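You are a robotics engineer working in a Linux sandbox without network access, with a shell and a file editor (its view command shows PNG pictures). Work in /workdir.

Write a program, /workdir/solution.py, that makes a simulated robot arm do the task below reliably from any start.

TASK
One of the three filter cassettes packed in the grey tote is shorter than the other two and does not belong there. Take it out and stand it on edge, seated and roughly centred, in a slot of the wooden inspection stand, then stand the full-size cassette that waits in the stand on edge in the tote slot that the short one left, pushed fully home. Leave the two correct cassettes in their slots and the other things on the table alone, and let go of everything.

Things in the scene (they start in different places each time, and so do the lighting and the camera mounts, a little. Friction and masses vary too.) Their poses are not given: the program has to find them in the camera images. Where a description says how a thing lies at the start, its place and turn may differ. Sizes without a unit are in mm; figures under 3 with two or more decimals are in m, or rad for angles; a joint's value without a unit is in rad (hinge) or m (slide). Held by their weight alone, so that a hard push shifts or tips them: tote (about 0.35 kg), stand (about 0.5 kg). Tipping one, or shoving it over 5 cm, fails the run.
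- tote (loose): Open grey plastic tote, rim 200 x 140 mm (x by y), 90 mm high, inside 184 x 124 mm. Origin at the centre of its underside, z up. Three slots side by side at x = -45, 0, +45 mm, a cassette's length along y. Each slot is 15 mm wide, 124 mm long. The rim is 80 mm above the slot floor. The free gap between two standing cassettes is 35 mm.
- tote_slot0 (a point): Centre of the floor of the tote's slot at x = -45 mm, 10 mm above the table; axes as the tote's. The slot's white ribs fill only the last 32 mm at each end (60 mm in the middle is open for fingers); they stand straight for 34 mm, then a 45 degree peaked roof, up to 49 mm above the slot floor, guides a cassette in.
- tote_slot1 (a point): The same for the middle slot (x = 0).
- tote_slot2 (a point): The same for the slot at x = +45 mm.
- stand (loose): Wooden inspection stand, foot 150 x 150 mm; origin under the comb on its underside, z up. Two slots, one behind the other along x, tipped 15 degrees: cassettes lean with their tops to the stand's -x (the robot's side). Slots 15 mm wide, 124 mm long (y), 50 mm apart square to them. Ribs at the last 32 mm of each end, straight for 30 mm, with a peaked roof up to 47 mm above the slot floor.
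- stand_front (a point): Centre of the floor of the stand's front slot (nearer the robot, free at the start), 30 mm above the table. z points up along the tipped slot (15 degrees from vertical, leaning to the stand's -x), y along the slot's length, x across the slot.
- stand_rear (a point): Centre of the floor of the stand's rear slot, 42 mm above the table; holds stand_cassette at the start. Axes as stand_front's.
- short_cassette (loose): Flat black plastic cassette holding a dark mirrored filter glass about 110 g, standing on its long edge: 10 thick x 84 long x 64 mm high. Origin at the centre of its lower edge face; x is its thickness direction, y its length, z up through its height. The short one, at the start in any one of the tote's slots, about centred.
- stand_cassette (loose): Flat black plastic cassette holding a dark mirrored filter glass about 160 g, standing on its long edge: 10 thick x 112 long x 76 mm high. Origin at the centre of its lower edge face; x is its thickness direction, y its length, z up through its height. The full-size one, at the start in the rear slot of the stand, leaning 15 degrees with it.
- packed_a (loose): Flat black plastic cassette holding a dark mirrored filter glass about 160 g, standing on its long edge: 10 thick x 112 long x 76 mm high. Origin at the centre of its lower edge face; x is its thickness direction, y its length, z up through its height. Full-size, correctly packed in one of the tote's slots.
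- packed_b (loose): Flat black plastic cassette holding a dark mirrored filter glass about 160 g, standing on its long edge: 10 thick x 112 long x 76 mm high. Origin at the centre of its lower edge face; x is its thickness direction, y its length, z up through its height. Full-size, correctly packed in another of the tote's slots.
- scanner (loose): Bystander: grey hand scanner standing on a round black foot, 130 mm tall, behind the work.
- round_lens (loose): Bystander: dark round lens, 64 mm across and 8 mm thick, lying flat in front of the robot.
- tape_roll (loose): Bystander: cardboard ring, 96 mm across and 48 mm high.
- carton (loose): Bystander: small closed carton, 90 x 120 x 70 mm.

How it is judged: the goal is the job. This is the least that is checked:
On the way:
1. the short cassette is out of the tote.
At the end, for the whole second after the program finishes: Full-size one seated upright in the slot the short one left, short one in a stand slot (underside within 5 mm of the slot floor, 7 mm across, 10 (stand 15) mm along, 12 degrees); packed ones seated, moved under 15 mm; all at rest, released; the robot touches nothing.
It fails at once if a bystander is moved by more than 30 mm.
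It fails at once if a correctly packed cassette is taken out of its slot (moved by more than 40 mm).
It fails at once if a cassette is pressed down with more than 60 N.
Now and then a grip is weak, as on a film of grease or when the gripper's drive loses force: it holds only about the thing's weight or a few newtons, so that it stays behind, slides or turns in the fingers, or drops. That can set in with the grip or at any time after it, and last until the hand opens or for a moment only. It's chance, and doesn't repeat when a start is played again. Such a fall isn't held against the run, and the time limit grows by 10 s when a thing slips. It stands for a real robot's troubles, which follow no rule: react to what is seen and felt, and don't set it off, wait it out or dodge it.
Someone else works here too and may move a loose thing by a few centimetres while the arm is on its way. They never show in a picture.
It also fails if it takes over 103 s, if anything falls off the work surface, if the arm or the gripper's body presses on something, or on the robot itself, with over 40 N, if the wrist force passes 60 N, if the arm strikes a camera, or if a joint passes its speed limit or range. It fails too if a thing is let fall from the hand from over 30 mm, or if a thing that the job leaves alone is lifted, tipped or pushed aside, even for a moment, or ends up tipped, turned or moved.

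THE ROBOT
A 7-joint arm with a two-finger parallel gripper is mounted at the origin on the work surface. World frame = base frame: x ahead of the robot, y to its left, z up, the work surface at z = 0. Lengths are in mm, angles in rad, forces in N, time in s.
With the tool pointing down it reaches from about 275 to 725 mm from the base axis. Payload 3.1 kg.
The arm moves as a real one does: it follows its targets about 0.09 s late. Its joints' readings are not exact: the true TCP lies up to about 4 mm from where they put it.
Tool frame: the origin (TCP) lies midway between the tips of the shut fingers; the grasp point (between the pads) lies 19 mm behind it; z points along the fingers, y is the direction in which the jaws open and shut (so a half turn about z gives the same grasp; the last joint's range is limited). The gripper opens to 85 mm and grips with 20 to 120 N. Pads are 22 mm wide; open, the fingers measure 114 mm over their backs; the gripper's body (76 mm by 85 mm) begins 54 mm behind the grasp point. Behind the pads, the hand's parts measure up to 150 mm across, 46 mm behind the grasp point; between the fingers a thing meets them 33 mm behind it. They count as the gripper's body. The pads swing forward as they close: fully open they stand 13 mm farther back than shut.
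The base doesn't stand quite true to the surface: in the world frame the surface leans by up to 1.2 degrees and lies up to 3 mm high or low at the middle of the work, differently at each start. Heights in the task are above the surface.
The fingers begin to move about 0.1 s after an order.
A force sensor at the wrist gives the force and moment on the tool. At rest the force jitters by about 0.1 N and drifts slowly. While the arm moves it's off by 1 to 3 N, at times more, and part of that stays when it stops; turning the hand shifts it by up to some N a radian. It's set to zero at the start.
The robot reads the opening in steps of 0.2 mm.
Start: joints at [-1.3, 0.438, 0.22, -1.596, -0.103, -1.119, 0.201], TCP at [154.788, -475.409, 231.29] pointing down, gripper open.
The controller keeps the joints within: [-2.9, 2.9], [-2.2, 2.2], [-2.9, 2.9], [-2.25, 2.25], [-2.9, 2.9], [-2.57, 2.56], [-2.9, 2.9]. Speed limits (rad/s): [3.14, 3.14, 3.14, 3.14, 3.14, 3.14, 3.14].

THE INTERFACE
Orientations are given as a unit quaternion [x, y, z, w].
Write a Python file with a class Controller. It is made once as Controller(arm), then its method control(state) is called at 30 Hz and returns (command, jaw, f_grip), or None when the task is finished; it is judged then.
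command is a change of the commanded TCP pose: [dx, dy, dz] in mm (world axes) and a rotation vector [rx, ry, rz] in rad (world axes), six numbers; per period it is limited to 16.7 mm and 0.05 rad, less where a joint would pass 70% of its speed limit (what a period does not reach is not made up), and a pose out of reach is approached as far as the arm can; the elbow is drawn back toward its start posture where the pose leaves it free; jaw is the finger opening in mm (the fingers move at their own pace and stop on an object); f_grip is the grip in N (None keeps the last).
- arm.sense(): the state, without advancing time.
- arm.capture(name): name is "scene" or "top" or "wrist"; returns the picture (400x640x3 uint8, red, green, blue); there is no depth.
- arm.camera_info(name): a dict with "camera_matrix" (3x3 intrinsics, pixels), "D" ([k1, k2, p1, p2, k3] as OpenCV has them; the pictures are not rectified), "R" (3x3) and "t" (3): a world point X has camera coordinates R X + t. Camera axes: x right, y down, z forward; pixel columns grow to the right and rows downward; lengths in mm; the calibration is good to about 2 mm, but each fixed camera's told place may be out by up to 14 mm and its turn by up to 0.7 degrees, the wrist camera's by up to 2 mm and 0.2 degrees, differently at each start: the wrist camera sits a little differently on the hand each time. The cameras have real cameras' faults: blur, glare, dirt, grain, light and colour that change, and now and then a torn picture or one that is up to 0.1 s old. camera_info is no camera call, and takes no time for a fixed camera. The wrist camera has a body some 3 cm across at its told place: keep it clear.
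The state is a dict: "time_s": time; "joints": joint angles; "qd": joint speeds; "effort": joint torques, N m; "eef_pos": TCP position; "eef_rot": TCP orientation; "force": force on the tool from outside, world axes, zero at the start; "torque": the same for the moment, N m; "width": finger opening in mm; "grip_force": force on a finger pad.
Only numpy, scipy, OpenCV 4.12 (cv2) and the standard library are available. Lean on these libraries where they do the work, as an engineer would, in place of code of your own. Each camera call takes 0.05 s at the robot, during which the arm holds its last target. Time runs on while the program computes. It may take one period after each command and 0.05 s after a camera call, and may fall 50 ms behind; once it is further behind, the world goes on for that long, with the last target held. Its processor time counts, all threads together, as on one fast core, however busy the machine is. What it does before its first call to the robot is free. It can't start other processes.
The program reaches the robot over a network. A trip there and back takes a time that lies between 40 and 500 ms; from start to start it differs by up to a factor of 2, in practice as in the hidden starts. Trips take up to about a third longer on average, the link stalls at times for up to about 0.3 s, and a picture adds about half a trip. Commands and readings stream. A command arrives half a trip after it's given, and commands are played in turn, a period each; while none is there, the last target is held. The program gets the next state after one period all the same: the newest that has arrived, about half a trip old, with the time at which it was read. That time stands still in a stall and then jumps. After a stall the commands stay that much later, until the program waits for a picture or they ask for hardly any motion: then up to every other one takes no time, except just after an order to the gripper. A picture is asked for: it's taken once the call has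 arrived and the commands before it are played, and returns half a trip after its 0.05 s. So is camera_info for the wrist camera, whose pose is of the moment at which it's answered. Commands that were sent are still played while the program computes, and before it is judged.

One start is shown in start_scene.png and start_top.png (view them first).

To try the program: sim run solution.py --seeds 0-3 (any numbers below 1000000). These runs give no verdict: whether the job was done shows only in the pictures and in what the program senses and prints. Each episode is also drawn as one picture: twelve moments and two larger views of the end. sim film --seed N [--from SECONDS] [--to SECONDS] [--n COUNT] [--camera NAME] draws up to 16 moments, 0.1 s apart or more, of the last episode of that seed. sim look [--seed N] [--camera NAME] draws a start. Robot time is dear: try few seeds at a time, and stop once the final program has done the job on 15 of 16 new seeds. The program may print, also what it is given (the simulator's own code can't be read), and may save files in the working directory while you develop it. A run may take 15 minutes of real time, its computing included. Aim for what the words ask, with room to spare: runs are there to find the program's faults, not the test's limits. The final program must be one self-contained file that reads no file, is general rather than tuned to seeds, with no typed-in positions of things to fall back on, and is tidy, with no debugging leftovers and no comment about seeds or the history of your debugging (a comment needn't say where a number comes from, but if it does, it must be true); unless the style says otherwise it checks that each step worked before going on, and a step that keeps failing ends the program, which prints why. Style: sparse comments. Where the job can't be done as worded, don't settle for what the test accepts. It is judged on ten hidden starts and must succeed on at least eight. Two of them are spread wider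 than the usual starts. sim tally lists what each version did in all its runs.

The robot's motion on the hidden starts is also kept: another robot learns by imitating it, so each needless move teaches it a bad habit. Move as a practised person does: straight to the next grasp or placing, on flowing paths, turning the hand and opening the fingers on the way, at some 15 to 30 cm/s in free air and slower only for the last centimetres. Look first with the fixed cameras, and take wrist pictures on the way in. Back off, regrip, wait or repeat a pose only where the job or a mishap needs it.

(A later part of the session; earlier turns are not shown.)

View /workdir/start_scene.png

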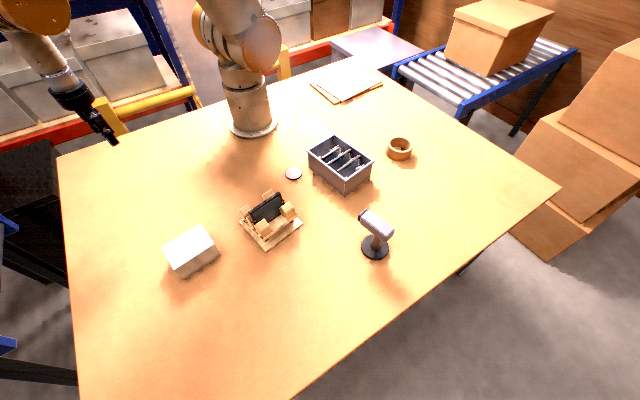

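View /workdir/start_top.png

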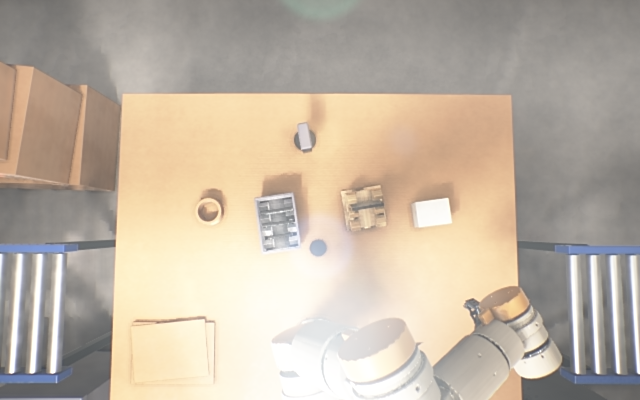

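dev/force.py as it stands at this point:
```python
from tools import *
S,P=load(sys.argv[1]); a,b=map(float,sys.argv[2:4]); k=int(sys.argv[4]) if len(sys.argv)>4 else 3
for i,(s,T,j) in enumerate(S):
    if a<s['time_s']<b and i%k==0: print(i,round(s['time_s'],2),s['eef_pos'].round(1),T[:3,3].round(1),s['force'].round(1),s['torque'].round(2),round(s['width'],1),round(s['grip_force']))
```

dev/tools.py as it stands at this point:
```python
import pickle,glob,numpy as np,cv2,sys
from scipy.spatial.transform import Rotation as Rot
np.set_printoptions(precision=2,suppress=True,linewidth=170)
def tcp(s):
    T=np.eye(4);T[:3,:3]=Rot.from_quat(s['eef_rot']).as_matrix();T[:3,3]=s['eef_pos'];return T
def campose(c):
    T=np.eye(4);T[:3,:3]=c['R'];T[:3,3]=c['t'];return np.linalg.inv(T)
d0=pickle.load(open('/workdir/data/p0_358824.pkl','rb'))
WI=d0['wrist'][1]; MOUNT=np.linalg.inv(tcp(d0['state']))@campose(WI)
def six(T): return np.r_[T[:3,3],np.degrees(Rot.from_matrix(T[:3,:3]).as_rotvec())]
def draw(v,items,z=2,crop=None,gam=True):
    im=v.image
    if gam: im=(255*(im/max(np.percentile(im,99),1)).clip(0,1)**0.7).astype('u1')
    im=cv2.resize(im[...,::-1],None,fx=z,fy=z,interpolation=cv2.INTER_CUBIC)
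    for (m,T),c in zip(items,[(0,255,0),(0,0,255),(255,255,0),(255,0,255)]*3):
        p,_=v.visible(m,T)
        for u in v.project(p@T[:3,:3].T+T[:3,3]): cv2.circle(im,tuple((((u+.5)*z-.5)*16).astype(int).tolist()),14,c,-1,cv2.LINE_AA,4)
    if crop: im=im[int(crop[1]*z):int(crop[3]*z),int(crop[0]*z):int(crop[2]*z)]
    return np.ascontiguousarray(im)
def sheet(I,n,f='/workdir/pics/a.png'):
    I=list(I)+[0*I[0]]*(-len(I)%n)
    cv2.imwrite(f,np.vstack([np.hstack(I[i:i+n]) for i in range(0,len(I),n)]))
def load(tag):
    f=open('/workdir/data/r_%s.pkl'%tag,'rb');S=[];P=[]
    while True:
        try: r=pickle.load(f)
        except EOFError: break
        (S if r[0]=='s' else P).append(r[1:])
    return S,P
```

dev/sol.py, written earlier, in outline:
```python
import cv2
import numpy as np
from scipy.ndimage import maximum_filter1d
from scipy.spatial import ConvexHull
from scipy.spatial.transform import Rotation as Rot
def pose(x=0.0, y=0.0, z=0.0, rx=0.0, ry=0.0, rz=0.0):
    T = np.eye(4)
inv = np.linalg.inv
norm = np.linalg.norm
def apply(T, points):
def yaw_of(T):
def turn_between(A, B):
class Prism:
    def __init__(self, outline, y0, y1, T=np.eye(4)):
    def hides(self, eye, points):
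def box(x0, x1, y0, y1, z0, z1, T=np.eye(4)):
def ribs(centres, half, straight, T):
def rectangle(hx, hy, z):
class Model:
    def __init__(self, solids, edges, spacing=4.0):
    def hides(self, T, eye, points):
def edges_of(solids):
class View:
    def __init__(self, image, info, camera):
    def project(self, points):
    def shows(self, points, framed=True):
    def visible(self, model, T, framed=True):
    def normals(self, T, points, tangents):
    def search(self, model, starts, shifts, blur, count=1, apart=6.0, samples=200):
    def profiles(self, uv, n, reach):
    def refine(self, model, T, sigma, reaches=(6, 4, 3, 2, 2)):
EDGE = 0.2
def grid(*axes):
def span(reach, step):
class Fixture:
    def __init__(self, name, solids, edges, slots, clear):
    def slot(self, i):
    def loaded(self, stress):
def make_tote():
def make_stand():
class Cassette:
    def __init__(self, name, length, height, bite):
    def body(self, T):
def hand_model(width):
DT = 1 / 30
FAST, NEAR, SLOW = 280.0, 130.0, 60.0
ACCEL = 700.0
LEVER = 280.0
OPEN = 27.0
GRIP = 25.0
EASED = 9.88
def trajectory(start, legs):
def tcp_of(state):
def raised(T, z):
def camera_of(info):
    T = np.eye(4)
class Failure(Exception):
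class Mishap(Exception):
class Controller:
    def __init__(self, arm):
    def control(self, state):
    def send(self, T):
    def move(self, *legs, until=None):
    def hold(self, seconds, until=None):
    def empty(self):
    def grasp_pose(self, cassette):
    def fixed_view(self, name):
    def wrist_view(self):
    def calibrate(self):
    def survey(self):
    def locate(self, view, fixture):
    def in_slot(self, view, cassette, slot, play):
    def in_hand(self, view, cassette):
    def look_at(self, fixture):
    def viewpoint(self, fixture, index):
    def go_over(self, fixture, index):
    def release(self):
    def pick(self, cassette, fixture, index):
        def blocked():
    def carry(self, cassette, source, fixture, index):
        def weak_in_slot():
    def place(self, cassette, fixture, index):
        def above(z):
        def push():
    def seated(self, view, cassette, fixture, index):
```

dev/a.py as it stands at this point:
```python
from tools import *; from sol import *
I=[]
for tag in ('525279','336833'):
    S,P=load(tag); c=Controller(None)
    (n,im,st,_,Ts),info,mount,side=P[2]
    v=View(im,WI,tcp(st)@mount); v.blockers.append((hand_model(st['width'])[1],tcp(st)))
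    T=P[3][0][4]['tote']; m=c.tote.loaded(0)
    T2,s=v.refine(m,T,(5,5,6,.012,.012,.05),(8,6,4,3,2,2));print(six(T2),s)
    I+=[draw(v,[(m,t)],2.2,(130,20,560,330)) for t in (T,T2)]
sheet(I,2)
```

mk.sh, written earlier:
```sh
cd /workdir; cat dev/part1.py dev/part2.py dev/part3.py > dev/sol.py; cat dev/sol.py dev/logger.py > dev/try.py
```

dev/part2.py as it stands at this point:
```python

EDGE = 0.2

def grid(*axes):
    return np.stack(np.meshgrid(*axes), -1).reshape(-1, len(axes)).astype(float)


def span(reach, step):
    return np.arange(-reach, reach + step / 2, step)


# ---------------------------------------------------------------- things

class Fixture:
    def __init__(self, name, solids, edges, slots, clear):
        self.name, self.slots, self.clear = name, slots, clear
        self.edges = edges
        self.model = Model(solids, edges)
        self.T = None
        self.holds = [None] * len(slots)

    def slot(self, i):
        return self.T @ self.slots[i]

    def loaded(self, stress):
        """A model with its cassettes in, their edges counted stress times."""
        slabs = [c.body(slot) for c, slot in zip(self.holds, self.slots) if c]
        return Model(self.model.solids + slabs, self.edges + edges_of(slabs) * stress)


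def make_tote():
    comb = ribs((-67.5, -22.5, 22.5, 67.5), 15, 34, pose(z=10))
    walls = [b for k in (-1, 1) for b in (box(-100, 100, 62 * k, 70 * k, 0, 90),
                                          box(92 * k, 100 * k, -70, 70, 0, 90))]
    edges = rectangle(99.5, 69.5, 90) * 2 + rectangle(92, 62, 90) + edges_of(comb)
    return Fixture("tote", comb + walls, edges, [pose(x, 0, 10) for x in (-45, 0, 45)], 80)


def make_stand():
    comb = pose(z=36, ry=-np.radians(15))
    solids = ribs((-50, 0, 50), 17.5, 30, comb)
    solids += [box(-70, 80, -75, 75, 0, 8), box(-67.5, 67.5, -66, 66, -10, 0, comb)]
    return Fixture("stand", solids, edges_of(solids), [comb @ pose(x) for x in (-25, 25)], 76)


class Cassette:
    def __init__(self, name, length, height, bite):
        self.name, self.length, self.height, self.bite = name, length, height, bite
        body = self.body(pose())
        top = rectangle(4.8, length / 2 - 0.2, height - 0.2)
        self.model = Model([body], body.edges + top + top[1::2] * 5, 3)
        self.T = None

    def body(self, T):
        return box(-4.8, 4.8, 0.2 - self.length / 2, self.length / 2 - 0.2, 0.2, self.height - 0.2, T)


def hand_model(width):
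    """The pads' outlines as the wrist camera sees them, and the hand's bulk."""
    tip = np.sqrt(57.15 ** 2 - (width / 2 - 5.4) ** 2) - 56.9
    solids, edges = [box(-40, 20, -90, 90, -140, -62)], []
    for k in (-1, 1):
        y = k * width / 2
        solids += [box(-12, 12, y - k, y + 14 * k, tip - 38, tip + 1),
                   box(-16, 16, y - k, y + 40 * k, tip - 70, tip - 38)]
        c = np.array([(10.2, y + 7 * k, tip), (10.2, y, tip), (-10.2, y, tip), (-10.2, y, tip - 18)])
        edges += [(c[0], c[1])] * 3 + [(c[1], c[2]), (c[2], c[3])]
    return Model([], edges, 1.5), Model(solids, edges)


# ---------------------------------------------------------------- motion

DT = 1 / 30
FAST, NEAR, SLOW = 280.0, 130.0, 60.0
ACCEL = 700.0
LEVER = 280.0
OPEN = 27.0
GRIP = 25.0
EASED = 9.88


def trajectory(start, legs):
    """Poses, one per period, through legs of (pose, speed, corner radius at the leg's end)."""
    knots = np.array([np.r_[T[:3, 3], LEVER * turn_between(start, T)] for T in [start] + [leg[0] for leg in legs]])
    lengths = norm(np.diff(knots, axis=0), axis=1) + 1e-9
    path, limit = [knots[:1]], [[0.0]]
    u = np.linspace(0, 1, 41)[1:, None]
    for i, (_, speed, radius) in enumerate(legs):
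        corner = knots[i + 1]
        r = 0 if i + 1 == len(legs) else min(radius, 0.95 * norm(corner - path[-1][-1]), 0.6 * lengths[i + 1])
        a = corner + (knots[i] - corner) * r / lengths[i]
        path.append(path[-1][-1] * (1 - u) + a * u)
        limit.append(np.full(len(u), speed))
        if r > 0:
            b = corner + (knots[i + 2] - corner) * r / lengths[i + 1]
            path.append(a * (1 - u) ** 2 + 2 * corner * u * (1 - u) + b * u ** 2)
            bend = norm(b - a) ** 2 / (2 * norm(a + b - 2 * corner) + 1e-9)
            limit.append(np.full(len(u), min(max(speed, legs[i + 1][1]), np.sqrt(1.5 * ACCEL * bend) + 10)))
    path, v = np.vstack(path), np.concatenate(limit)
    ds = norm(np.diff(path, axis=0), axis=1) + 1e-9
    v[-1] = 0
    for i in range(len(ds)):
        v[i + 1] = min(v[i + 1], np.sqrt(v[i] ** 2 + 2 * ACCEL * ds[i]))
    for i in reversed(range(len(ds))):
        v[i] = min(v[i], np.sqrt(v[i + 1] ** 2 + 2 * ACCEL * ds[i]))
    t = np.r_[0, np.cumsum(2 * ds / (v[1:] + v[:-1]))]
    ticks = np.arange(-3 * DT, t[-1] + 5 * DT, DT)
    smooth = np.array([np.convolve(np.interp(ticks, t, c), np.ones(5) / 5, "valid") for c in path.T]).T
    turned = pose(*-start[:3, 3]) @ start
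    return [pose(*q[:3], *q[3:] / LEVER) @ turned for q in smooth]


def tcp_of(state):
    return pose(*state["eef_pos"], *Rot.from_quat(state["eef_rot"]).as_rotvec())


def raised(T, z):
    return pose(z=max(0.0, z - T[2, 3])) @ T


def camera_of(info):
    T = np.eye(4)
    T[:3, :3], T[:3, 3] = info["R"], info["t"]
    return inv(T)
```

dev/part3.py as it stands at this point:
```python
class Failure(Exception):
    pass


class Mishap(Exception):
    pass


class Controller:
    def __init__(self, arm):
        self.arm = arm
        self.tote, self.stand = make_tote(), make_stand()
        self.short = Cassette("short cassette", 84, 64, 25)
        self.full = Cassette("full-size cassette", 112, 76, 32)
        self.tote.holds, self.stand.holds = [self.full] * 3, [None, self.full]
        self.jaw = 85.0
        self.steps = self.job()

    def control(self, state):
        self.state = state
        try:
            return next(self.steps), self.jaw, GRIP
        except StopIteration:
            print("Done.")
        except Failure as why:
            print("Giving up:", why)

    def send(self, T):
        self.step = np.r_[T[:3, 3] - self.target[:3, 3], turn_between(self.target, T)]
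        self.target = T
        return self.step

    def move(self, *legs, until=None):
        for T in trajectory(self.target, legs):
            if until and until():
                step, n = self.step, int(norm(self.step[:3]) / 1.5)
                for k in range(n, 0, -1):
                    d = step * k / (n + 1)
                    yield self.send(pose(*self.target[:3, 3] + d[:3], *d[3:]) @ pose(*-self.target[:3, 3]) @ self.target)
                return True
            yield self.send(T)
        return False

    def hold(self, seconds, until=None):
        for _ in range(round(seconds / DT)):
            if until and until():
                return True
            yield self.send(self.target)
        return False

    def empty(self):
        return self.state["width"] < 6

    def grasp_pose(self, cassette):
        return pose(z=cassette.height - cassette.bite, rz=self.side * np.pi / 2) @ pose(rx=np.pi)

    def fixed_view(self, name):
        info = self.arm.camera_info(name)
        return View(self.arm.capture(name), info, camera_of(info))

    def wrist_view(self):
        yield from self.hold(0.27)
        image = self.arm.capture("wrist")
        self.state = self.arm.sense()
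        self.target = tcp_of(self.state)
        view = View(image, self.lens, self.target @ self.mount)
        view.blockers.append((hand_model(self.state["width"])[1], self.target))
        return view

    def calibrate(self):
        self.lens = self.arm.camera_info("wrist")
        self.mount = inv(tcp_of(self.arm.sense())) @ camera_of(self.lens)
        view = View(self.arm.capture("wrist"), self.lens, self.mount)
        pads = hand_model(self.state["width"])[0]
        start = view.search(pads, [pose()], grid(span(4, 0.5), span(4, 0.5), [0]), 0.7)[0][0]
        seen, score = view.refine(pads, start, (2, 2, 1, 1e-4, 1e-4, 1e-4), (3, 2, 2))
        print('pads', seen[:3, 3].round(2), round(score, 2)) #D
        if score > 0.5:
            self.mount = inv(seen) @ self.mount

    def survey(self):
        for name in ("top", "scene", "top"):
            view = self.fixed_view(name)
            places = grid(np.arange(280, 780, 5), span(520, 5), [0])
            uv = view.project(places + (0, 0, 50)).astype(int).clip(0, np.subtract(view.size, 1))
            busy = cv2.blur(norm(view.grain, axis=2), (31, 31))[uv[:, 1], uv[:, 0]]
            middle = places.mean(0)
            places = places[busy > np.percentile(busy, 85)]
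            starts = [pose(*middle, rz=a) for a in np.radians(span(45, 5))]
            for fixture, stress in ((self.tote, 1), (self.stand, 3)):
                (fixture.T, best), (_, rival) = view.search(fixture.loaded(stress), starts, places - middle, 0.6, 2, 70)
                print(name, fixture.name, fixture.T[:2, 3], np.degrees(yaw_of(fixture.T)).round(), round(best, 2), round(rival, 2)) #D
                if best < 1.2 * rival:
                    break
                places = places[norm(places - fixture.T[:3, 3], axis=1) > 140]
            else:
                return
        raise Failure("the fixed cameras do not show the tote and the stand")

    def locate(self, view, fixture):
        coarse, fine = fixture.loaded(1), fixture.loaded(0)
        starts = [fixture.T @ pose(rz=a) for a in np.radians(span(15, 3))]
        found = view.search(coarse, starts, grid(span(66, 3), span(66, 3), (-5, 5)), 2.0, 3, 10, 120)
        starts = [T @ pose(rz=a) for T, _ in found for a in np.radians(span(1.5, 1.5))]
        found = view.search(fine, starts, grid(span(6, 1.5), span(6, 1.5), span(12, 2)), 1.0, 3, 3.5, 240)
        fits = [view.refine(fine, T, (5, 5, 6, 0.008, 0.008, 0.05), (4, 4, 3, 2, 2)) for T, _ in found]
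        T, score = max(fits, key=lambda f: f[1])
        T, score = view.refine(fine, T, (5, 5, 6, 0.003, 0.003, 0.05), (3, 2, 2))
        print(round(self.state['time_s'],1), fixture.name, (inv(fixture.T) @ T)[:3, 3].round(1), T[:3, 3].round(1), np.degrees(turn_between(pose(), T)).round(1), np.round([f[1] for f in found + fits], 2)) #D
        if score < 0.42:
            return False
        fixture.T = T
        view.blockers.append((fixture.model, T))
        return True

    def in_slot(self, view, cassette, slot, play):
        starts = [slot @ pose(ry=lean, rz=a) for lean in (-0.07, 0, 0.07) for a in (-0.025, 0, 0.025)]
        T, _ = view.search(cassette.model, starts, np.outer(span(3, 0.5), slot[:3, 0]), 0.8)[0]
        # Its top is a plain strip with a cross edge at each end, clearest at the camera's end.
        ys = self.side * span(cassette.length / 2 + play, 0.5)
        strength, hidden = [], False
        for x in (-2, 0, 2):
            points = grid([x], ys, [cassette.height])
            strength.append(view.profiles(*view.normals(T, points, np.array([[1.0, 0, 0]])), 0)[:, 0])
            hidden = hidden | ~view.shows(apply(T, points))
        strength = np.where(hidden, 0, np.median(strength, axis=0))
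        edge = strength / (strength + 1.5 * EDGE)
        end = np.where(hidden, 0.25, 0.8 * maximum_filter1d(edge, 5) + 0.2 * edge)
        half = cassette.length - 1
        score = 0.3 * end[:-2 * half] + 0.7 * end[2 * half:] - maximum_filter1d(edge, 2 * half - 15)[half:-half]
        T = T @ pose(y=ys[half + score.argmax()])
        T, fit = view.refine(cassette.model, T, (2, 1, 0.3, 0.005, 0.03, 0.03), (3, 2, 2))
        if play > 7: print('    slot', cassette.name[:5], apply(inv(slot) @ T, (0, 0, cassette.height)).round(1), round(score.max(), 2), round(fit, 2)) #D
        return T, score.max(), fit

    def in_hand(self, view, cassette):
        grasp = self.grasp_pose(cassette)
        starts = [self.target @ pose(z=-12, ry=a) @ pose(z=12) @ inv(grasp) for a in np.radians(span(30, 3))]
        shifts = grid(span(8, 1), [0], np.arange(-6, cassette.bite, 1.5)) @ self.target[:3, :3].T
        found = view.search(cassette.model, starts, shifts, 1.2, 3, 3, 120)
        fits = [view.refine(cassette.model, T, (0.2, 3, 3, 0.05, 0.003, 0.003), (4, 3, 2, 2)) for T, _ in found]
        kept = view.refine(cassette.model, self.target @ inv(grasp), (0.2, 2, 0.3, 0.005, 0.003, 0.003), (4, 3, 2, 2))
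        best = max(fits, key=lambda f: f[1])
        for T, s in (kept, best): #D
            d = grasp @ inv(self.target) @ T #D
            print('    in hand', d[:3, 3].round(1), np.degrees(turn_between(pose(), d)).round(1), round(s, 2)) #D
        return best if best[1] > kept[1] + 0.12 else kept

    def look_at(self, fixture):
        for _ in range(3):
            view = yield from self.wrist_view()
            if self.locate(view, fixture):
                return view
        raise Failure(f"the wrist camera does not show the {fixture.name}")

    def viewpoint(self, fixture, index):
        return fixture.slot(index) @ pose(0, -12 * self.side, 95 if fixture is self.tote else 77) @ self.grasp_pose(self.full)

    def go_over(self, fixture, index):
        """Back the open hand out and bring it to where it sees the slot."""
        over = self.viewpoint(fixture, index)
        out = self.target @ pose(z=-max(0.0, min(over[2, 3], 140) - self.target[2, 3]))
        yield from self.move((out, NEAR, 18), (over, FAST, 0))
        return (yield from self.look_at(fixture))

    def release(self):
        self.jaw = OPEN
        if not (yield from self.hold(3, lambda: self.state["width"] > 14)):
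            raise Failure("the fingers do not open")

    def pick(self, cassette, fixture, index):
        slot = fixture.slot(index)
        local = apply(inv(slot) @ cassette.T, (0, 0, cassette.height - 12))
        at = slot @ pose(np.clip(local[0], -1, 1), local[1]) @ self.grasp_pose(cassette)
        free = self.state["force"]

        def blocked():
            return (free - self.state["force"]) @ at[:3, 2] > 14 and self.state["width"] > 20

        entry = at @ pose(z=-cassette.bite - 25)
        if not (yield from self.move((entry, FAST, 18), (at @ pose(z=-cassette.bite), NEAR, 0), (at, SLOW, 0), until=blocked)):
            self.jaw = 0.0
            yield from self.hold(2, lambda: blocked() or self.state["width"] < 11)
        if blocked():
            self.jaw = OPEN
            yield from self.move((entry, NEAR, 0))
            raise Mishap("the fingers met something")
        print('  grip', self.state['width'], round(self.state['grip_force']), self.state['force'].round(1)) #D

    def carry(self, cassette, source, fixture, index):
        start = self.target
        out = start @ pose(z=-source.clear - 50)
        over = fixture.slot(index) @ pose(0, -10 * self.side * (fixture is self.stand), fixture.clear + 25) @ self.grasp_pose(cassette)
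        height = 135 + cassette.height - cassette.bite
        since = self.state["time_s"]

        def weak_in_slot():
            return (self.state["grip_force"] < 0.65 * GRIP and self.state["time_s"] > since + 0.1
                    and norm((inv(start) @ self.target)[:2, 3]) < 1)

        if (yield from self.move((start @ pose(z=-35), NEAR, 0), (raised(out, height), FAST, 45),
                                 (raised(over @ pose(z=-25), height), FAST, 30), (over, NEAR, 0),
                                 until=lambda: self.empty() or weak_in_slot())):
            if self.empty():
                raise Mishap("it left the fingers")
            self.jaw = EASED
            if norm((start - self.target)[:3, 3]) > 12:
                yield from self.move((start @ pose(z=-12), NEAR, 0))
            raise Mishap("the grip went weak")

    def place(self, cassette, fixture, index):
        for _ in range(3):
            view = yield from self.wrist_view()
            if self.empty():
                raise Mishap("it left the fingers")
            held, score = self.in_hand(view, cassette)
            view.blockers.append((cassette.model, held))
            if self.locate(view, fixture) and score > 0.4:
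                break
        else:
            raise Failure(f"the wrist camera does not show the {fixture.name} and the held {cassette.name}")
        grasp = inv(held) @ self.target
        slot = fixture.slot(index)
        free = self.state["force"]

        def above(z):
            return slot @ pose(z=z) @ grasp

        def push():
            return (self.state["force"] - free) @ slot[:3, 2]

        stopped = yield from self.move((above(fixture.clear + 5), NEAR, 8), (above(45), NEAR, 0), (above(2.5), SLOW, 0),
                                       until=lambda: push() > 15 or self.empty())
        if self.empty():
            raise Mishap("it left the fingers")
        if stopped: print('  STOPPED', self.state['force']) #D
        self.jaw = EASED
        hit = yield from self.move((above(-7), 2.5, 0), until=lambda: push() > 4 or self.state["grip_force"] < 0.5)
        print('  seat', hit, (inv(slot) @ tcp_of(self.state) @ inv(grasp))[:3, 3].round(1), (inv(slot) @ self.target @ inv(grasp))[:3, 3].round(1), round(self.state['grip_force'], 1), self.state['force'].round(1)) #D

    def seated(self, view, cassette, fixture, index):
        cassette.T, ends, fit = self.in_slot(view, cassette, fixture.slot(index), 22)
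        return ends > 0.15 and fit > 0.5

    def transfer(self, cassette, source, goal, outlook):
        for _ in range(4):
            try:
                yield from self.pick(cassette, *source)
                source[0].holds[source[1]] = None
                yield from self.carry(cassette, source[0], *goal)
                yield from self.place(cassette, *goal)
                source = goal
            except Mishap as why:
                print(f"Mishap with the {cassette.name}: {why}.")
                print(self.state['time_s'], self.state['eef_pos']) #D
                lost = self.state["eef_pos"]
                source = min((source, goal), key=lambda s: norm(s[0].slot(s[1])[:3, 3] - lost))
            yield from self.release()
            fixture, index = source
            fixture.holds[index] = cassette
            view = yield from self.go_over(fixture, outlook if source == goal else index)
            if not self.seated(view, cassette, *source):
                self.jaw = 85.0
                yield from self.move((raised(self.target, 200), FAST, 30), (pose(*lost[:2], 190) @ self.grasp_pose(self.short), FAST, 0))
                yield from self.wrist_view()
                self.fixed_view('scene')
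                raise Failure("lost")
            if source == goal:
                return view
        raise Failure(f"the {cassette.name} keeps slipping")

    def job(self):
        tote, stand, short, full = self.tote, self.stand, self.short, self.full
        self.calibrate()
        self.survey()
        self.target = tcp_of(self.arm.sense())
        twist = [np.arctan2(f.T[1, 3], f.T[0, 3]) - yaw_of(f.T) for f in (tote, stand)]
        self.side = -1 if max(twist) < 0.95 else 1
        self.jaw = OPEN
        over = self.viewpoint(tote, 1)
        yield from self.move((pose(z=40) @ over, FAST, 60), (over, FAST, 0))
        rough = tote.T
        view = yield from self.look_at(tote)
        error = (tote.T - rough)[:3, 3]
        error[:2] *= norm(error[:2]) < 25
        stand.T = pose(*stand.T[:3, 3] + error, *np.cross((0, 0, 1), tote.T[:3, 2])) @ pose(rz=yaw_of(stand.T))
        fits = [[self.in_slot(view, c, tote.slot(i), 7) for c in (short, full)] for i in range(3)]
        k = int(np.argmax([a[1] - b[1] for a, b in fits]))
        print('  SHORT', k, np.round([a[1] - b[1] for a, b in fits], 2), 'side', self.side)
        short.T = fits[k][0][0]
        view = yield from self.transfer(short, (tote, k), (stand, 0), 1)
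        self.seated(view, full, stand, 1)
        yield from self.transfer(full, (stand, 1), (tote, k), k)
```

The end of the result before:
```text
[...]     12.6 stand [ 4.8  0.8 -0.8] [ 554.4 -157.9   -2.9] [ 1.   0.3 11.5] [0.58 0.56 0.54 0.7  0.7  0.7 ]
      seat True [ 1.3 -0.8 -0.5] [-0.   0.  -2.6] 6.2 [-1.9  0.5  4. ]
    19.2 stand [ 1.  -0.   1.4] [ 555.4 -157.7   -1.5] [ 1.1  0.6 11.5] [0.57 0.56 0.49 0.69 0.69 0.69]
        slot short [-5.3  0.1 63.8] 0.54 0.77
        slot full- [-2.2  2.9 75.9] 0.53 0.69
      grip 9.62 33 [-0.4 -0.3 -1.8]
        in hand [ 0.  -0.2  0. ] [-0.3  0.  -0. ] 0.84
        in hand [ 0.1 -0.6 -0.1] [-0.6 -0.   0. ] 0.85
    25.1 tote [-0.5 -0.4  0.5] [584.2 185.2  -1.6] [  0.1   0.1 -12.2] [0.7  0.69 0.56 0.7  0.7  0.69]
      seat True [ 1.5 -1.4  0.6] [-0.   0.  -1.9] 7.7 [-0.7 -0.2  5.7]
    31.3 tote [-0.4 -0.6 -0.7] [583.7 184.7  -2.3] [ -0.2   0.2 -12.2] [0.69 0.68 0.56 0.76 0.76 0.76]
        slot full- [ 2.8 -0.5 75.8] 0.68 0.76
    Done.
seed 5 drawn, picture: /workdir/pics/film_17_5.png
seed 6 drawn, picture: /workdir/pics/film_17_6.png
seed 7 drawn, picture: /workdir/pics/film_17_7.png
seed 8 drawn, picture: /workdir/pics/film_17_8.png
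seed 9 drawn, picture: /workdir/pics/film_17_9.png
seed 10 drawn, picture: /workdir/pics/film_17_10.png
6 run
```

```bash
cd /workdir; python3 dev/force.py 214370 10.9 13.2 2; sim film --seed 9 --from 10 --to 13.1 --n 12 --camera wrist; cat > dev/a.py <<'E'
from tools import *; from sol import *
I=[]
for tag,k in (('214370',3),('566780',4),('321228',4),('566780',2)):
    S,P=load(tag); c=Controller(None)
    (n,im,st,_,Ts),info,mount,c.side=P[k];c.state=st
    v=View(im,WI,tcp(st)@mount); v.blockers.append((hand_model(st['width'])[1],tcp(st)))
    f=c.stand if k>2 else c.tote; f.T=Ts[f.name]; c.locate(v,f)
    it=[(f.loaded(0),f.T)]
    if k==4: it.append((c.short.model,c.in_slot(v,c.short,f.slot(0),22)[0]))
    I+=[draw(v,it,2.2,(130,20,560,330))]
sheet(I,2)
E
python3 dev/a.py
```

View /workdir/pics/a.png

```text
232 11.24 [476.1 180.9 163.4] [475.7 180.3 162.9] [-0.5 -0.4 -0.8] [-0.06  0.29  0.  ] 9.4 29
234 11.31 [476.1 181.  163.4] [476.2 179.5 161.3] [-0.7 -0.4 -0.7] [-0.06  0.28  0.01] 9.4 29
236 11.34 [476.1 181.  163.4] [477.2 177.6 157.4] [-0.7 -0.2 -0.7] [-0.06  0.28  0.01] 9.4 29
238 11.41 [476.1 181.  163.4] [478.7 174.7 151.3] [-0.6 -0.3 -0.7] [-0.05  0.28  0.01] 9.4 29
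240 11.47 [476.2 181.  163.4] [480.6 171.8 143.9] [-0.8 -0.5 -0.8] [-0.05  0.28  0.  ] 9.4 29
242 11.54 [476.2 181.  163.4] [482.7 170.2 136. ] [-0.6 -0.4 -0.5] [-0.05  0.28  0.01] 9.4 29
244 11.61 [476.2 181.  163.4] [484.8 170.  127.6] [-0.6 -0.3 -0.6] [-0.06  0.28  0.01] 9.4 29
246 11.63 [476.2 181.  163.4] [487.  170.3 119.3] [-0.6 -0.5 -0.8] [-0.05  0.28  0.01] 9.4 29
248 11.7 [476.2 181.  163.4] [489.  170.7 111.7] [-0.6 -0.4 -0.7] [-0.05  0.27 -0.  ] 9.4 29
250 11.83 [478.1 180.6 161.7] [490.5 171.  105.8] [-0.8  0.  -0.2] [-0.05  0.32  0.01] 9.8 9
252 11.9 [481.1 180.  158.6] [491.7 171.2 101.4] [ 0.1 -0.3  0.4] [-0.    0.22  0.01] 9.8 7
254 11.95 [482.4 178.3 154.1] [492.7 171.4  97.5] [ 0.   0.3 -0.2] [-0.02  0.26  0.01] 9.8 7
256 12.02 [483.4 174.6 146. ] [493.7 171.5  93.7] [-0.3 -1.  -0.2] [-0.09  0.3  -0.01] 9.8 7
258 12.12 [485.9 171.8 133.2] [494.7 171.7  89.8] [-0.9  0.2 -1.5] [-0.09  0.31 -0.01] 9.2 32
260 12.12 [485.9 171.8 133.2] [495.7 171.9  85.9] [-0.9  0.2 -1.5] [-0.09  0.31 -0.01] 9.2 32
262 12.21 [488.1 171.9 121.1] [496.7 172.1  82.1] [-0.6 -0.8 -1.3] [-0.04  0.28 -0.  ] 9.2 32
264 12.25 [488.5 171.8 115.4] [497.7 172.3  78.2] [ 0.1 -0.8 -1.9] [-0.05  0.3  -0.01] 9.2 32
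266 12.32 [488.8 171.3 107.4] [498.8 172.4  74.3] [-0.3 -0.3 -1.5] [-0.05  0.32  0.  ] 9.2 32
268 12.4 [490.  171.1 100.8] [499.8 172.6  70.5] [-0.6 -0.2 -1.4] [-0.06  0.3   0.01] 9.2 32
270 12.47 [491.5 171.5  98.2] [500.6 172.8  67.2] [-0.9 -0.  -1.3] [-0.04  0.32  0.01] 9.2 32
272 12.56 [494.2 172.4  95.9] [501.1 172.9  65.3] [ 0.3 -0.1 -0.4] [-0.02  0.27 -0.  ] 9.2 32
274 12.62 [495.5 172.5  92.3] [501.3 172.9  64.7] [-0.3  0.4 -1. ] [-0.06  0.3   0.  ] 9.2 32
276 12.66 [496.  172.4  90.3] [501.3 172.9  64.7] [-0.3 -0.4 -0.7] [-0.05  0.29  0.01] 9.2 32
278 12.72 [496.7 172.5  86.6] [501.3 172.9  64.6] [-0.2 -0.4 -1. ] [-0.05  0.29  0.  ] 9.2 32
280 12.78 [497.4 172.6  82.3] [501.3 172.9  64.6] [-0.8 -0.7 -1.4] [-0.05  0.31  0.01] 9.2 32
282 12.91 [499.2 173.   74.9] [501.3 172.9  64.5] [-0.6 -0.6 -0.4] [-0.04  0.29  0.  ] 9.2 32
picture: /workdir/pics/part_0_9.png
11.0 stand [-0.4 -3.7 -2.8] [535.2 180.2  -5. ] [-1.   0.  13.8] [0.4  0.37 0.36 0.58 0.58 0.58]
19.7 stand [-0.4 -2.5 -0.3] [554.3 -96.8  -1.3] [ 0.5  1.1 -6.3] [0.36 0.34 0.33 0.64 0.64 0.63]
    slot short [ 2.   0.4 63.9] 0.01 0.6
18.8 stand [-0.1 -1.4 -0.6] [602.5 195.2   1.9] [ 1.2 -0.2 10.7] [0.54 0.52 0.48 0.73 0.73 0.73]
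    slot short [ 0.7  8.4 64. ] 0.16 0.66
6.9 tote [-1.8  6.6  2.4] [523.7 226.7   2.4] [ 0.4  0.4 -4.7] [0.45 0.45 0.39 0.64 0.64 0.68]
```

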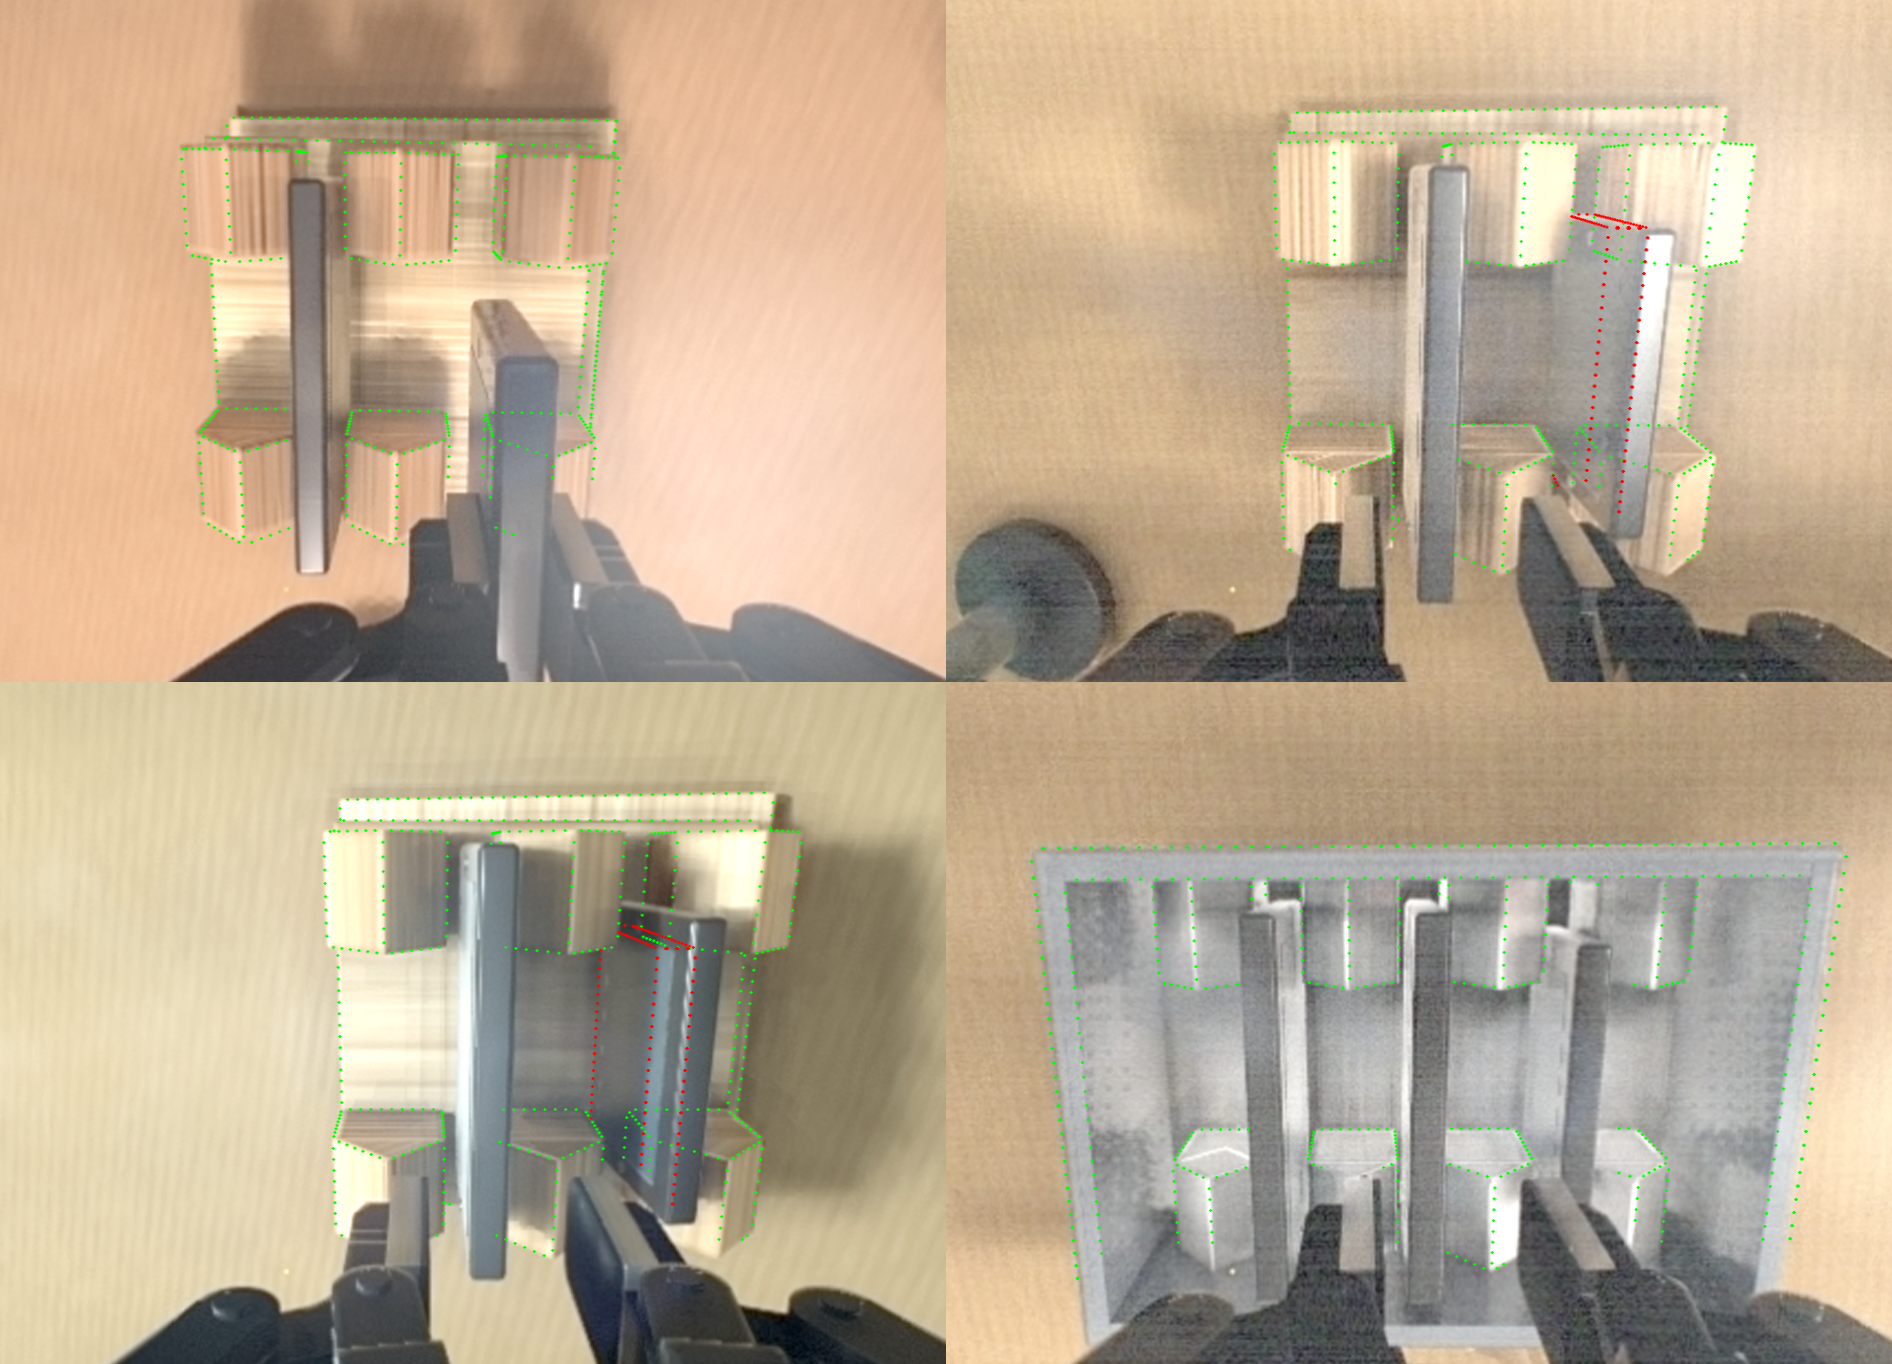

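```bash
cd /workdir; python3 - <<'E'
s=open('dev/part2.py').read()
s=s.replace("        self.model = Model([body], body.edges + top + top[1::2] * 5, 3)\n","        self.model = Model([body], body.edges + top + top[1::2] * 5, 3)\n        self.top = Model([body], top + top[1::2] * 3, 3)\n")
open('dev/part2.py','w').write(s)
s=open('dev/part3.py').read()
i=s.index("    def in_slot"); j=s.index("    def in_hand")
s=s[:i]+'''    def in_slot(self, view, cassette, slot, play):
        """The cassette's likeliest pose in a slot, how clearly its ends show there, and its outline's fit."""
        starts = [slot @ pose(rz=a) for a in span(0.04, 0.02)]
        ys = self.side * span(cassette.length / 2 + play, 0.5)
        strip = grid((-2, 0, 2), ys, [cassette.height])
        half = cassette.length - 1
        fits = []
        for T, _ in view.search(cassette.top, starts, np.outer(span(8, 0.5), slot[:3, 0]), 0.8, 3, 2.5):
            # The top is a plain strip with a cross edge at each end, clearest at the camera's end.
            strength = view.profiles(*view.normals(T, strip, np.array([[1.0, 0, 0]])), 0)
            shown = view.shows(apply(T, strip[1::3]))
            strength = np.median(strength.reshape(-1, 3), axis=1) * shown
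            edge = strength / (strength + 1.5 * EDGE)
            end = np.where(shown, 0.8 * maximum_filter1d(edge, 5) + 0.2 * edge, 0.25)
            ends = 0.3 * end[:-2 * half] + 0.7 * end[2 * half:] - maximum_filter1d(edge, 2 * half - 15)[half:-half]
            T = T @ pose(y=ys[half + ends.argmax()])
            T, fit = view.refine(cassette.top, T, (2, 1, 0.3, 0.005, 1e-4, 0.03), (2, 2))
            fits.append((T, ends.max(), fit))
        T, e, fit = max(fits, key=lambda f: f[1] + f[2]) #D
        if play > 7: print('    slot', cassette.name[:5], apply(inv(slot) @ T, (0, 0, cassette.height)).round(1), round(e, 2), round(fit, 2)) #D
        return max(fits, key=lambda f: f[1] + f[2])

'''+s[j:]
i=s.index("        grasp = inv(held) @ self.target"); j=s.index("    def seated")
s=s[:i]+'''        grasp = inv(held) @ self.target
        slot = fixture.slot(index)
        free = self.state["force"]
        #INJECT

        def above(z):
            return slot @ pose(z=z) @ grasp

        def push():
            return (self.state["force"] - free) @ slot[:3, 2]

        def watch():
            if (inv(slot) @ self.target @ inv(grasp))[2, 3] < 29:
                self.jaw = EASED
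            return push() > 15 or self.empty()

        stopped = yield from self.move((above(fixture.clear + 5), NEAR, 8), (above(40), NEAR, 0), (above(2.5), 40, 0),
                                       until=watch)
        if self.empty():
            raise Mishap("it left the fingers")
        if stopped: print('  STOPPED', self.state['force']) #D
        hit = yield from self.move((above(-7), 2.5, 0), until=lambda: push() > 4 or self.state["grip_force"] < 0.5)
        print('  seat', hit, (inv(slot) @ tcp_of(self.state) @ inv(grasp))[:3, 3].round(1), (inv(slot) @ self.target @ inv(grasp))[:3, 3].round(1), round(self.state['grip_force'], 1), self.state['force'].round(1)) #D

'''+s[j:]
open('dev/part3.py','w').write(s)
E
sed -i 's/EASED = 9.88/EASED = 9.92/' dev/part2.py; sh dev/mk.sh
cat > dev/replay.py <<'E'
from tools import *; from sol import *
import io,contextlib,time
for f in sorted(glob.glob('data/r_*')):
    tag=f[7:-4]
    if len(sys.argv)>1 and tag not in sys.argv: continue
    S,P=load(tag); c=Controller(None); out=[tag]
    for k in (2,4):
        if k>=len(P) or P[k][0][0]!='wrist': continue
        (n,im,st,_,Ts),info,mount,c.side=P[k];c.state=st
        v=View(im,WI,tcp(st)@mount); v.blockers.append((hand_model(st['width'])[1],tcp(st)))
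        f=c.stand if k>2 else c.tote; f.T=Ts[f.name]
        with contextlib.redirect_stdout(io.StringIO()):
            if k==4: f.holds[0]=c.short
            if not c.locate(v,f): continue
            if k==2: out.append(np.array([c.in_slot(v,c.short,f.slot(i),7)[1]-c.in_slot(v,c.full,f.slot(i),7)[1] for i in range(3)]))
            else:
                for i,q in enumerate((c.short,c.full)):
                    r=c.in_slot(v,q,f.slot(i),22); out.append(np.r_[(inv(f.slot(i))@r[0])[:2,3].round(1),r[1:]])
    print(*out)
E
python3 dev/replay.py
sed -i 's/#INJECT/grasp = pose(z=-12) @ grasp/' dev/try.py; sim run dev/try.py --seeds 9 ; python3 dev/force.py 214370 12 15 2
```

```text
17361 [ 0.63 -0.63 -0.4 ] [-2.9  -2.9   0.42  0.84] [-2.1  -0.9   0.56  0.88]
183057 [-0.44 -0.5   0.69] [-4.    1.8   0.48  0.8 ] [-2.3  -2.6   0.68  0.93]
203283 [-0.41 -0.63  0.72] [-5.    0.    0.39  0.81] [-2.2   2.7   0.53  0.76]
214370 [ 0.73 -0.47 -0.33]
321228 [-0.26 -0.69  0.81] [-6.4   0.5   0.57  0.83] [-2.5  -3.1   0.73  0.83]
336833 [ 0.55 -0.67 -0.4 ] [-3.3  -0.5   0.46  0.82] [-2.9  -2.7   0.32  0.87]
358824 [-0.43  0.44 -0.54] [-8.9  -2.6   0.31  0.54] [-0.5   1.8   0.22  0.8 ]
445652 [ 0.51 -0.68 -0.48] [-4.4  -1.1   0.46  0.8 ] [-2.6  -1.5   0.46  0.91]
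525279 [-0.35 -0.49  0.57] [-2.9  -2.3   0.32  0.75] [-2.6  -1.5   0.58  0.87]
566780 [ 0.26 -0.37 -0.23] [-7.6  0.4  0.4  0.6] [-2.2  -0.4   0.36  0.8 ]
seed 9: ran (33.3 s, 1.54 s of it while the program computed)
  peaks (forces smoothed over 0.04 s; joint_speed as a share of its limit): {'wrist_N': 19.17, 'joint_speed': 0.23}
  printed:
    TAG 214370
    pads [-1.2  -0.03 -1.08] 0.91
    top tote [ 540. -115.] 10.0 0.3 0.17
    top stand [550. 190.] 15.0 0.24 0.11
    5.2 tote [-16.2  -3.3  -2.2] [ 524.6 -121.1   -2.2] [-0.9  0.7  9.2] [0.55 0.54 0.48 0.72 0.73 0.72]
      SHORT 0 [ 0.71 -0.5  -0.32] side -1
      grip 9.435 30 [-0.4  1.3  6.2]
    Mishap with the short cassette: the grip went weak.
    8.1 [ 479.79141773 -128.39590719   62.42272341]
    10.5 tote [-1.8 -0.4 -0.5] [ 522.9 -121.8   -2.7] [-1.1  1.   9.2] [0.62 0.61 0.48 0.74 0.74 0.7 ]
        slot short [ 2.6  0.7 64. ] 0.54 0.89
      grip 9.435 31 [-0.7 -1.4 -0.3]
        in hand [0. 1. 0.] [ 0.1 -0.   0.1] 0.84
        in hand [0.  2.2 1.6] [2.5 0.  0. ] 0.84
    16.1 stand [-0.8 -3.8 -3.2] [534.8 180.   -5.3] [-0.9  0.  13.7] [0.43 0.37 0.36 0.61 0.59 0.57]
      seat True [ 0.8  0.6 11.4] [0.  0.  2.4] 5.3 [-4.5  0.2  9.4]
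    21.1 stand [-0.4 -0.7  1.8] [534.7 179.2  -3.5] [-0.2  0.3 14. ] [0.43 0.4  0.36 0.64 0.64 0.64]
        slot short [-4.4  1.4 64. ] 0.43 0.8
        slot full- [-1.3  2.4 76. ] 0.3 0.74
      grip 9.62 31 [-6.4 -1.7 12.8]
        in hand [ 0.1  0.6 -0.1] [0.2 0.1 0.1] 0.66
        in hand [ 0.   1.7 -0.8] [0.9 0.1 0. ] 0.72
    26.7 tote [ 0.6 -0.6  0.7] [ 523.7 -122.2   -2. ] [-0.8  1.2  9.1] [0.6  0.57 0.48 0.76 0.76 0.76]
      seat True [ 0.7 -0.6 12.3] [0.  0.  2.4] 6.1 [-2.5  1.7 11.8]
    31.6 tote [ 0.2  0.3 -0.2] [ 523.8 -121.9   -2.2] [-1.   1.   9.2] [0.62 0.61 0.5  0.75 0.75 0.75]
        slot full- [ 0.1 -0.4 76. ] 0.5 0.71
    Done.
seed 9 drawn, picture: /workdir/pics/film_18_9.png
1 run
264 12.1 [ 479.8 -127.3   62.9] [ 480.2 -127.1   47.1] [-0.5 -0.2 -0.1] [ 0.02 -0.   -0.  ] 27.0 0
266 12.12 [ 479.9 -127.5   62.1] [ 480.2 -127.1   47.1] [-0.5  0.3 -0.4] [ 0.02 -0.02  0.  ] 27.0 0
268 12.12 [ 479.9 -127.5   62.1] [ 480.2 -127.1   47.1] [-0.5  0.3 -0.4] [ 0.02 -0.02  0.  ] 27.0 0
270 12.23 [ 479.6 -128.5   55.2] [ 480.2 -127.1   47.1] [-0.1 -1.  -0.4] [-0.01  0.01 -0.  ] 27.0 0
272 12.3 [ 479.3 -128.2   51.2] [ 480.2 -127.1   47.1] [-0.2 -0.3 -0.1] [ 0.02 -0.01  0.  ] 27.0 0
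274 12.38 [ 478.9 -127.7   47.3] [ 480.2 -127.1   47.1] [-0.1 -0.2 -0.6] [ 0.02 -0.   -0.01] 27.0 0
276 12.45 [ 478.8 -127.5   46.2] [ 480.2 -127.1   47.1] [-0.6 -0.4 -0.5] [ 0.04  0.01 -0.  ] 27.0 0
278 12.54 [ 479.3 -127.5   46.5] [ 480.2 -127.1   47.1] [-0.2 -0.9  0.1] [ 0.03 -0.01 -0.01] 27.0 0
280 12.61 [ 479.1 -127.4   46.3] [ 480.2 -127.1   47.1] [-0.5 -0.6 -0.5] [ 0.02  0.01 -0.01] 22.2 0
282 12.66 [ 479.2 -127.5   46.5] [ 480.2 -127.1   47.1] [-0.3 -0.7 -0.1] [ 0.03 -0.   -0.01] 15.0 0
284 12.7 [ 479.2 -127.5   46.5] [ 480.2 -127.1   47.2] [-0.7 -1.4 -0.3] [-0.01 -0.11  0.  ] 9.4 31
286 12.77 [ 479.1 -127.5   46.5] [ 480.2 -127.1   48.2] [ 0.1 -0.8 -1.1] [ 0.03 -0.04 -0.01] 9.4 31
288 12.89 [ 478.9 -127.6   46.5] [ 480.3 -127.    51.4] [-0.5 -0.8 -1. ] [ 0.02 -0.   -0.  ] 9.4 31
290 12.96 [ 478.9 -127.7   46.6] [ 480.4 -126.9   57.4] [-0.3 -0.8 -0.6] [ 0.03 -0.01  0.  ] 9.4 31
292 13.03 [ 478.8 -127.8   46.6] [ 480.5 -126.8   65.4] [-0.5 -0.9 -0.9] [ 0.03  0.01 -0.  ] 9.4 31
294 13.09 [ 478.8 -127.7   46.6] [ 480.6 -126.6   74. ] [-0.3 -0.8 -1. ] [ 0.03 -0.01 -0.  ] 9.4 31
296 13.17 [ 478.6 -127.4   46.5] [ 480.8 -126.4   83.2] [-0.5 -1.  -1. ] [ 0.04  0.   -0.01] 9.4 31
298 13.23 [ 478.5 -127.3   46.5] [ 481.  -126.2   93.9] [-0.5 -1.1 -1.1] [ 0.02  0.01 -0.01] 9.4 31
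300 13.3 [ 478.4 -127.1   46.5] [ 481.2 -125.9  107.4] [-0.7 -1.  -1.2] [ 0.02  0.02 -0.01] 9.4 31
302 13.37 [ 478.4 -126.9   46.8] [ 481.4 -125.6  122.3] [ 0.  -0.8 -1.8] [ 0.02 -0.09  0.01] 9.4 31
304 13.42 [ 477.9 -126.9   48.6] [ 481.6 -124.7  136.9] [ 0.5  0.4 -2.4] [ 0.13 -0.38 -0.02] 9.4 31
306 13.47 [ 478.  -127.2   52.2] [ 481.8 -122.   149.9] [ 1.9  0.5 -3.7] [ 0.16 -0.71 -0.02] 9.4 31
308 13.54 [ 477.9 -127.1   59.6] [ 481.7 -116.3  161.4] [ 1.1 -0.1 -2.8] [ 0.08 -0.52  0.  ] 9.4 31
310 13.62 [ 478.4 -125.9   70.8] [ 481.5 -107.3  170.2] [-0.7 -0.1 -1.6] [0.02 0.05 0.01] 9.4 31
312 13.62 [ 478.6 -125.8   72. ] [481.1 -95.9 175.6] [-0.4  0.1 -1.5] [ 0.03  0.03 -0.01] 9.4 31
314 13.74 [ 479.7 -124.5   89.9] [480.6 -83.1 178.1] [ 0.1  0.  -2.2] [ 0.02 -0.01 -0.  ] 9.4 31
316 13.81 [ 479.2 -124.3  102.1] [480.  -68.7 179. ] [-0.2 -0.5 -2. ] [ 0.02  0.02 -0.01] 9.4 31
318 13.87 [ 479.4 -124.1  114.7] [479.3 -52.4 179.5] [-0.4 -0.  -1.4] [ 0.02  0.01 -0.  ] 9.4 31
320 13.93 [ 480.3 -123.8  130.1] [478.5 -34.7 180.2] [-0.5 -1.3 -1.3] [ 0.   -0.01 -0.  ] 9.4 31
322 14.0 [ 481.1 -122.4  144.4] [477.8 -16.6 180.8] [-0.6 -0.7 -0.6] [-0.04 -0.01 -0.  ] 9.4 31
324 14.07 [ 481.1 -119.6  158.3] [477.    1.4 181.4] [-0.3 -0.8 -0.2] [-0.06 -0.02  0.  ] 9.4 31
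326 14.14 [ 481.3 -114.   168.6] [476.3  19.4 182. ] [-1.7 -1.4 -0.4] [-0.11  0.15 -0.  ] 9.4 31
328 14.23 [482.6 -98.9 178.6] [475.5  37.4 182.6] [-0.4 -1.6  0.7] [-0.05  0.    0.  ] 9.4 31
330 14.3 [480.4 -84.9 180.3] [474.7  55.5 183.2] [-1.  -0.7 -1.3] [-0.02  0.07 -0.  ] 9.4 31
332 14.36 [479.8 -71.4 180.7] [474.   73.5 183.9] [ 0.4 -0.8 -0.9] [-0.03  0.05 -0.01] 9.4 31
334 14.43 [479.2 -54.1 180.8] [473.2  91.5 184.5] [ 0.2 -1.3 -0.8] [-0.01  0.05 -0.01] 9.4 31
336 14.47 [478.8 -42.8 181.1] [472.5 109.5 185.1] [-0.3 -0.6 -2.1] [ 0.    0.08 -0.  ] 9.4 31
338 14.53 [478.  -26.9 181.7] [471.7 126.7 185.7] [ 0.9 -0.  -1.5] [ 0.    0.08 -0.01] 9.4 31
340 14.59 [477.2  -8.8 182.4] [471.1 141.9 186.2] [ 0.  -1.3 -0.7] [-0.01  0.11 -0.  ] 9.4 31
342 14.7 [475.8  21.  183.5] [470.6 154.3 186.6] [ 0.1 -0.9 -0.9] [-0.02  0.13 -0.  ] 9.4 31
344 14.77 [474.7  39.9 184. ] [470.2 164.  186.7] [-0.1 -0.7 -0.9] [0.01 0.17 0.  ] 9.4 31
346 14.78 [474.5  42.2 184. ] [470.4 171.5 185.2] [-0.  -0.3 -1.4] [-0.01  0.17  0.01] 9.4 31
348 14.83 [473.7  58.  184.5] [471.2 176.8 180.9] [-0.4 -1.1 -0. ] [-0.01  0.17 -0.  ] 9.4 31
350 14.9 [473.   75.8 185.2] [472.7 179.5 174.5] [ 0.  -0.6  0.1] [-0.03  0.19 -0.01] 9.4 31
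```

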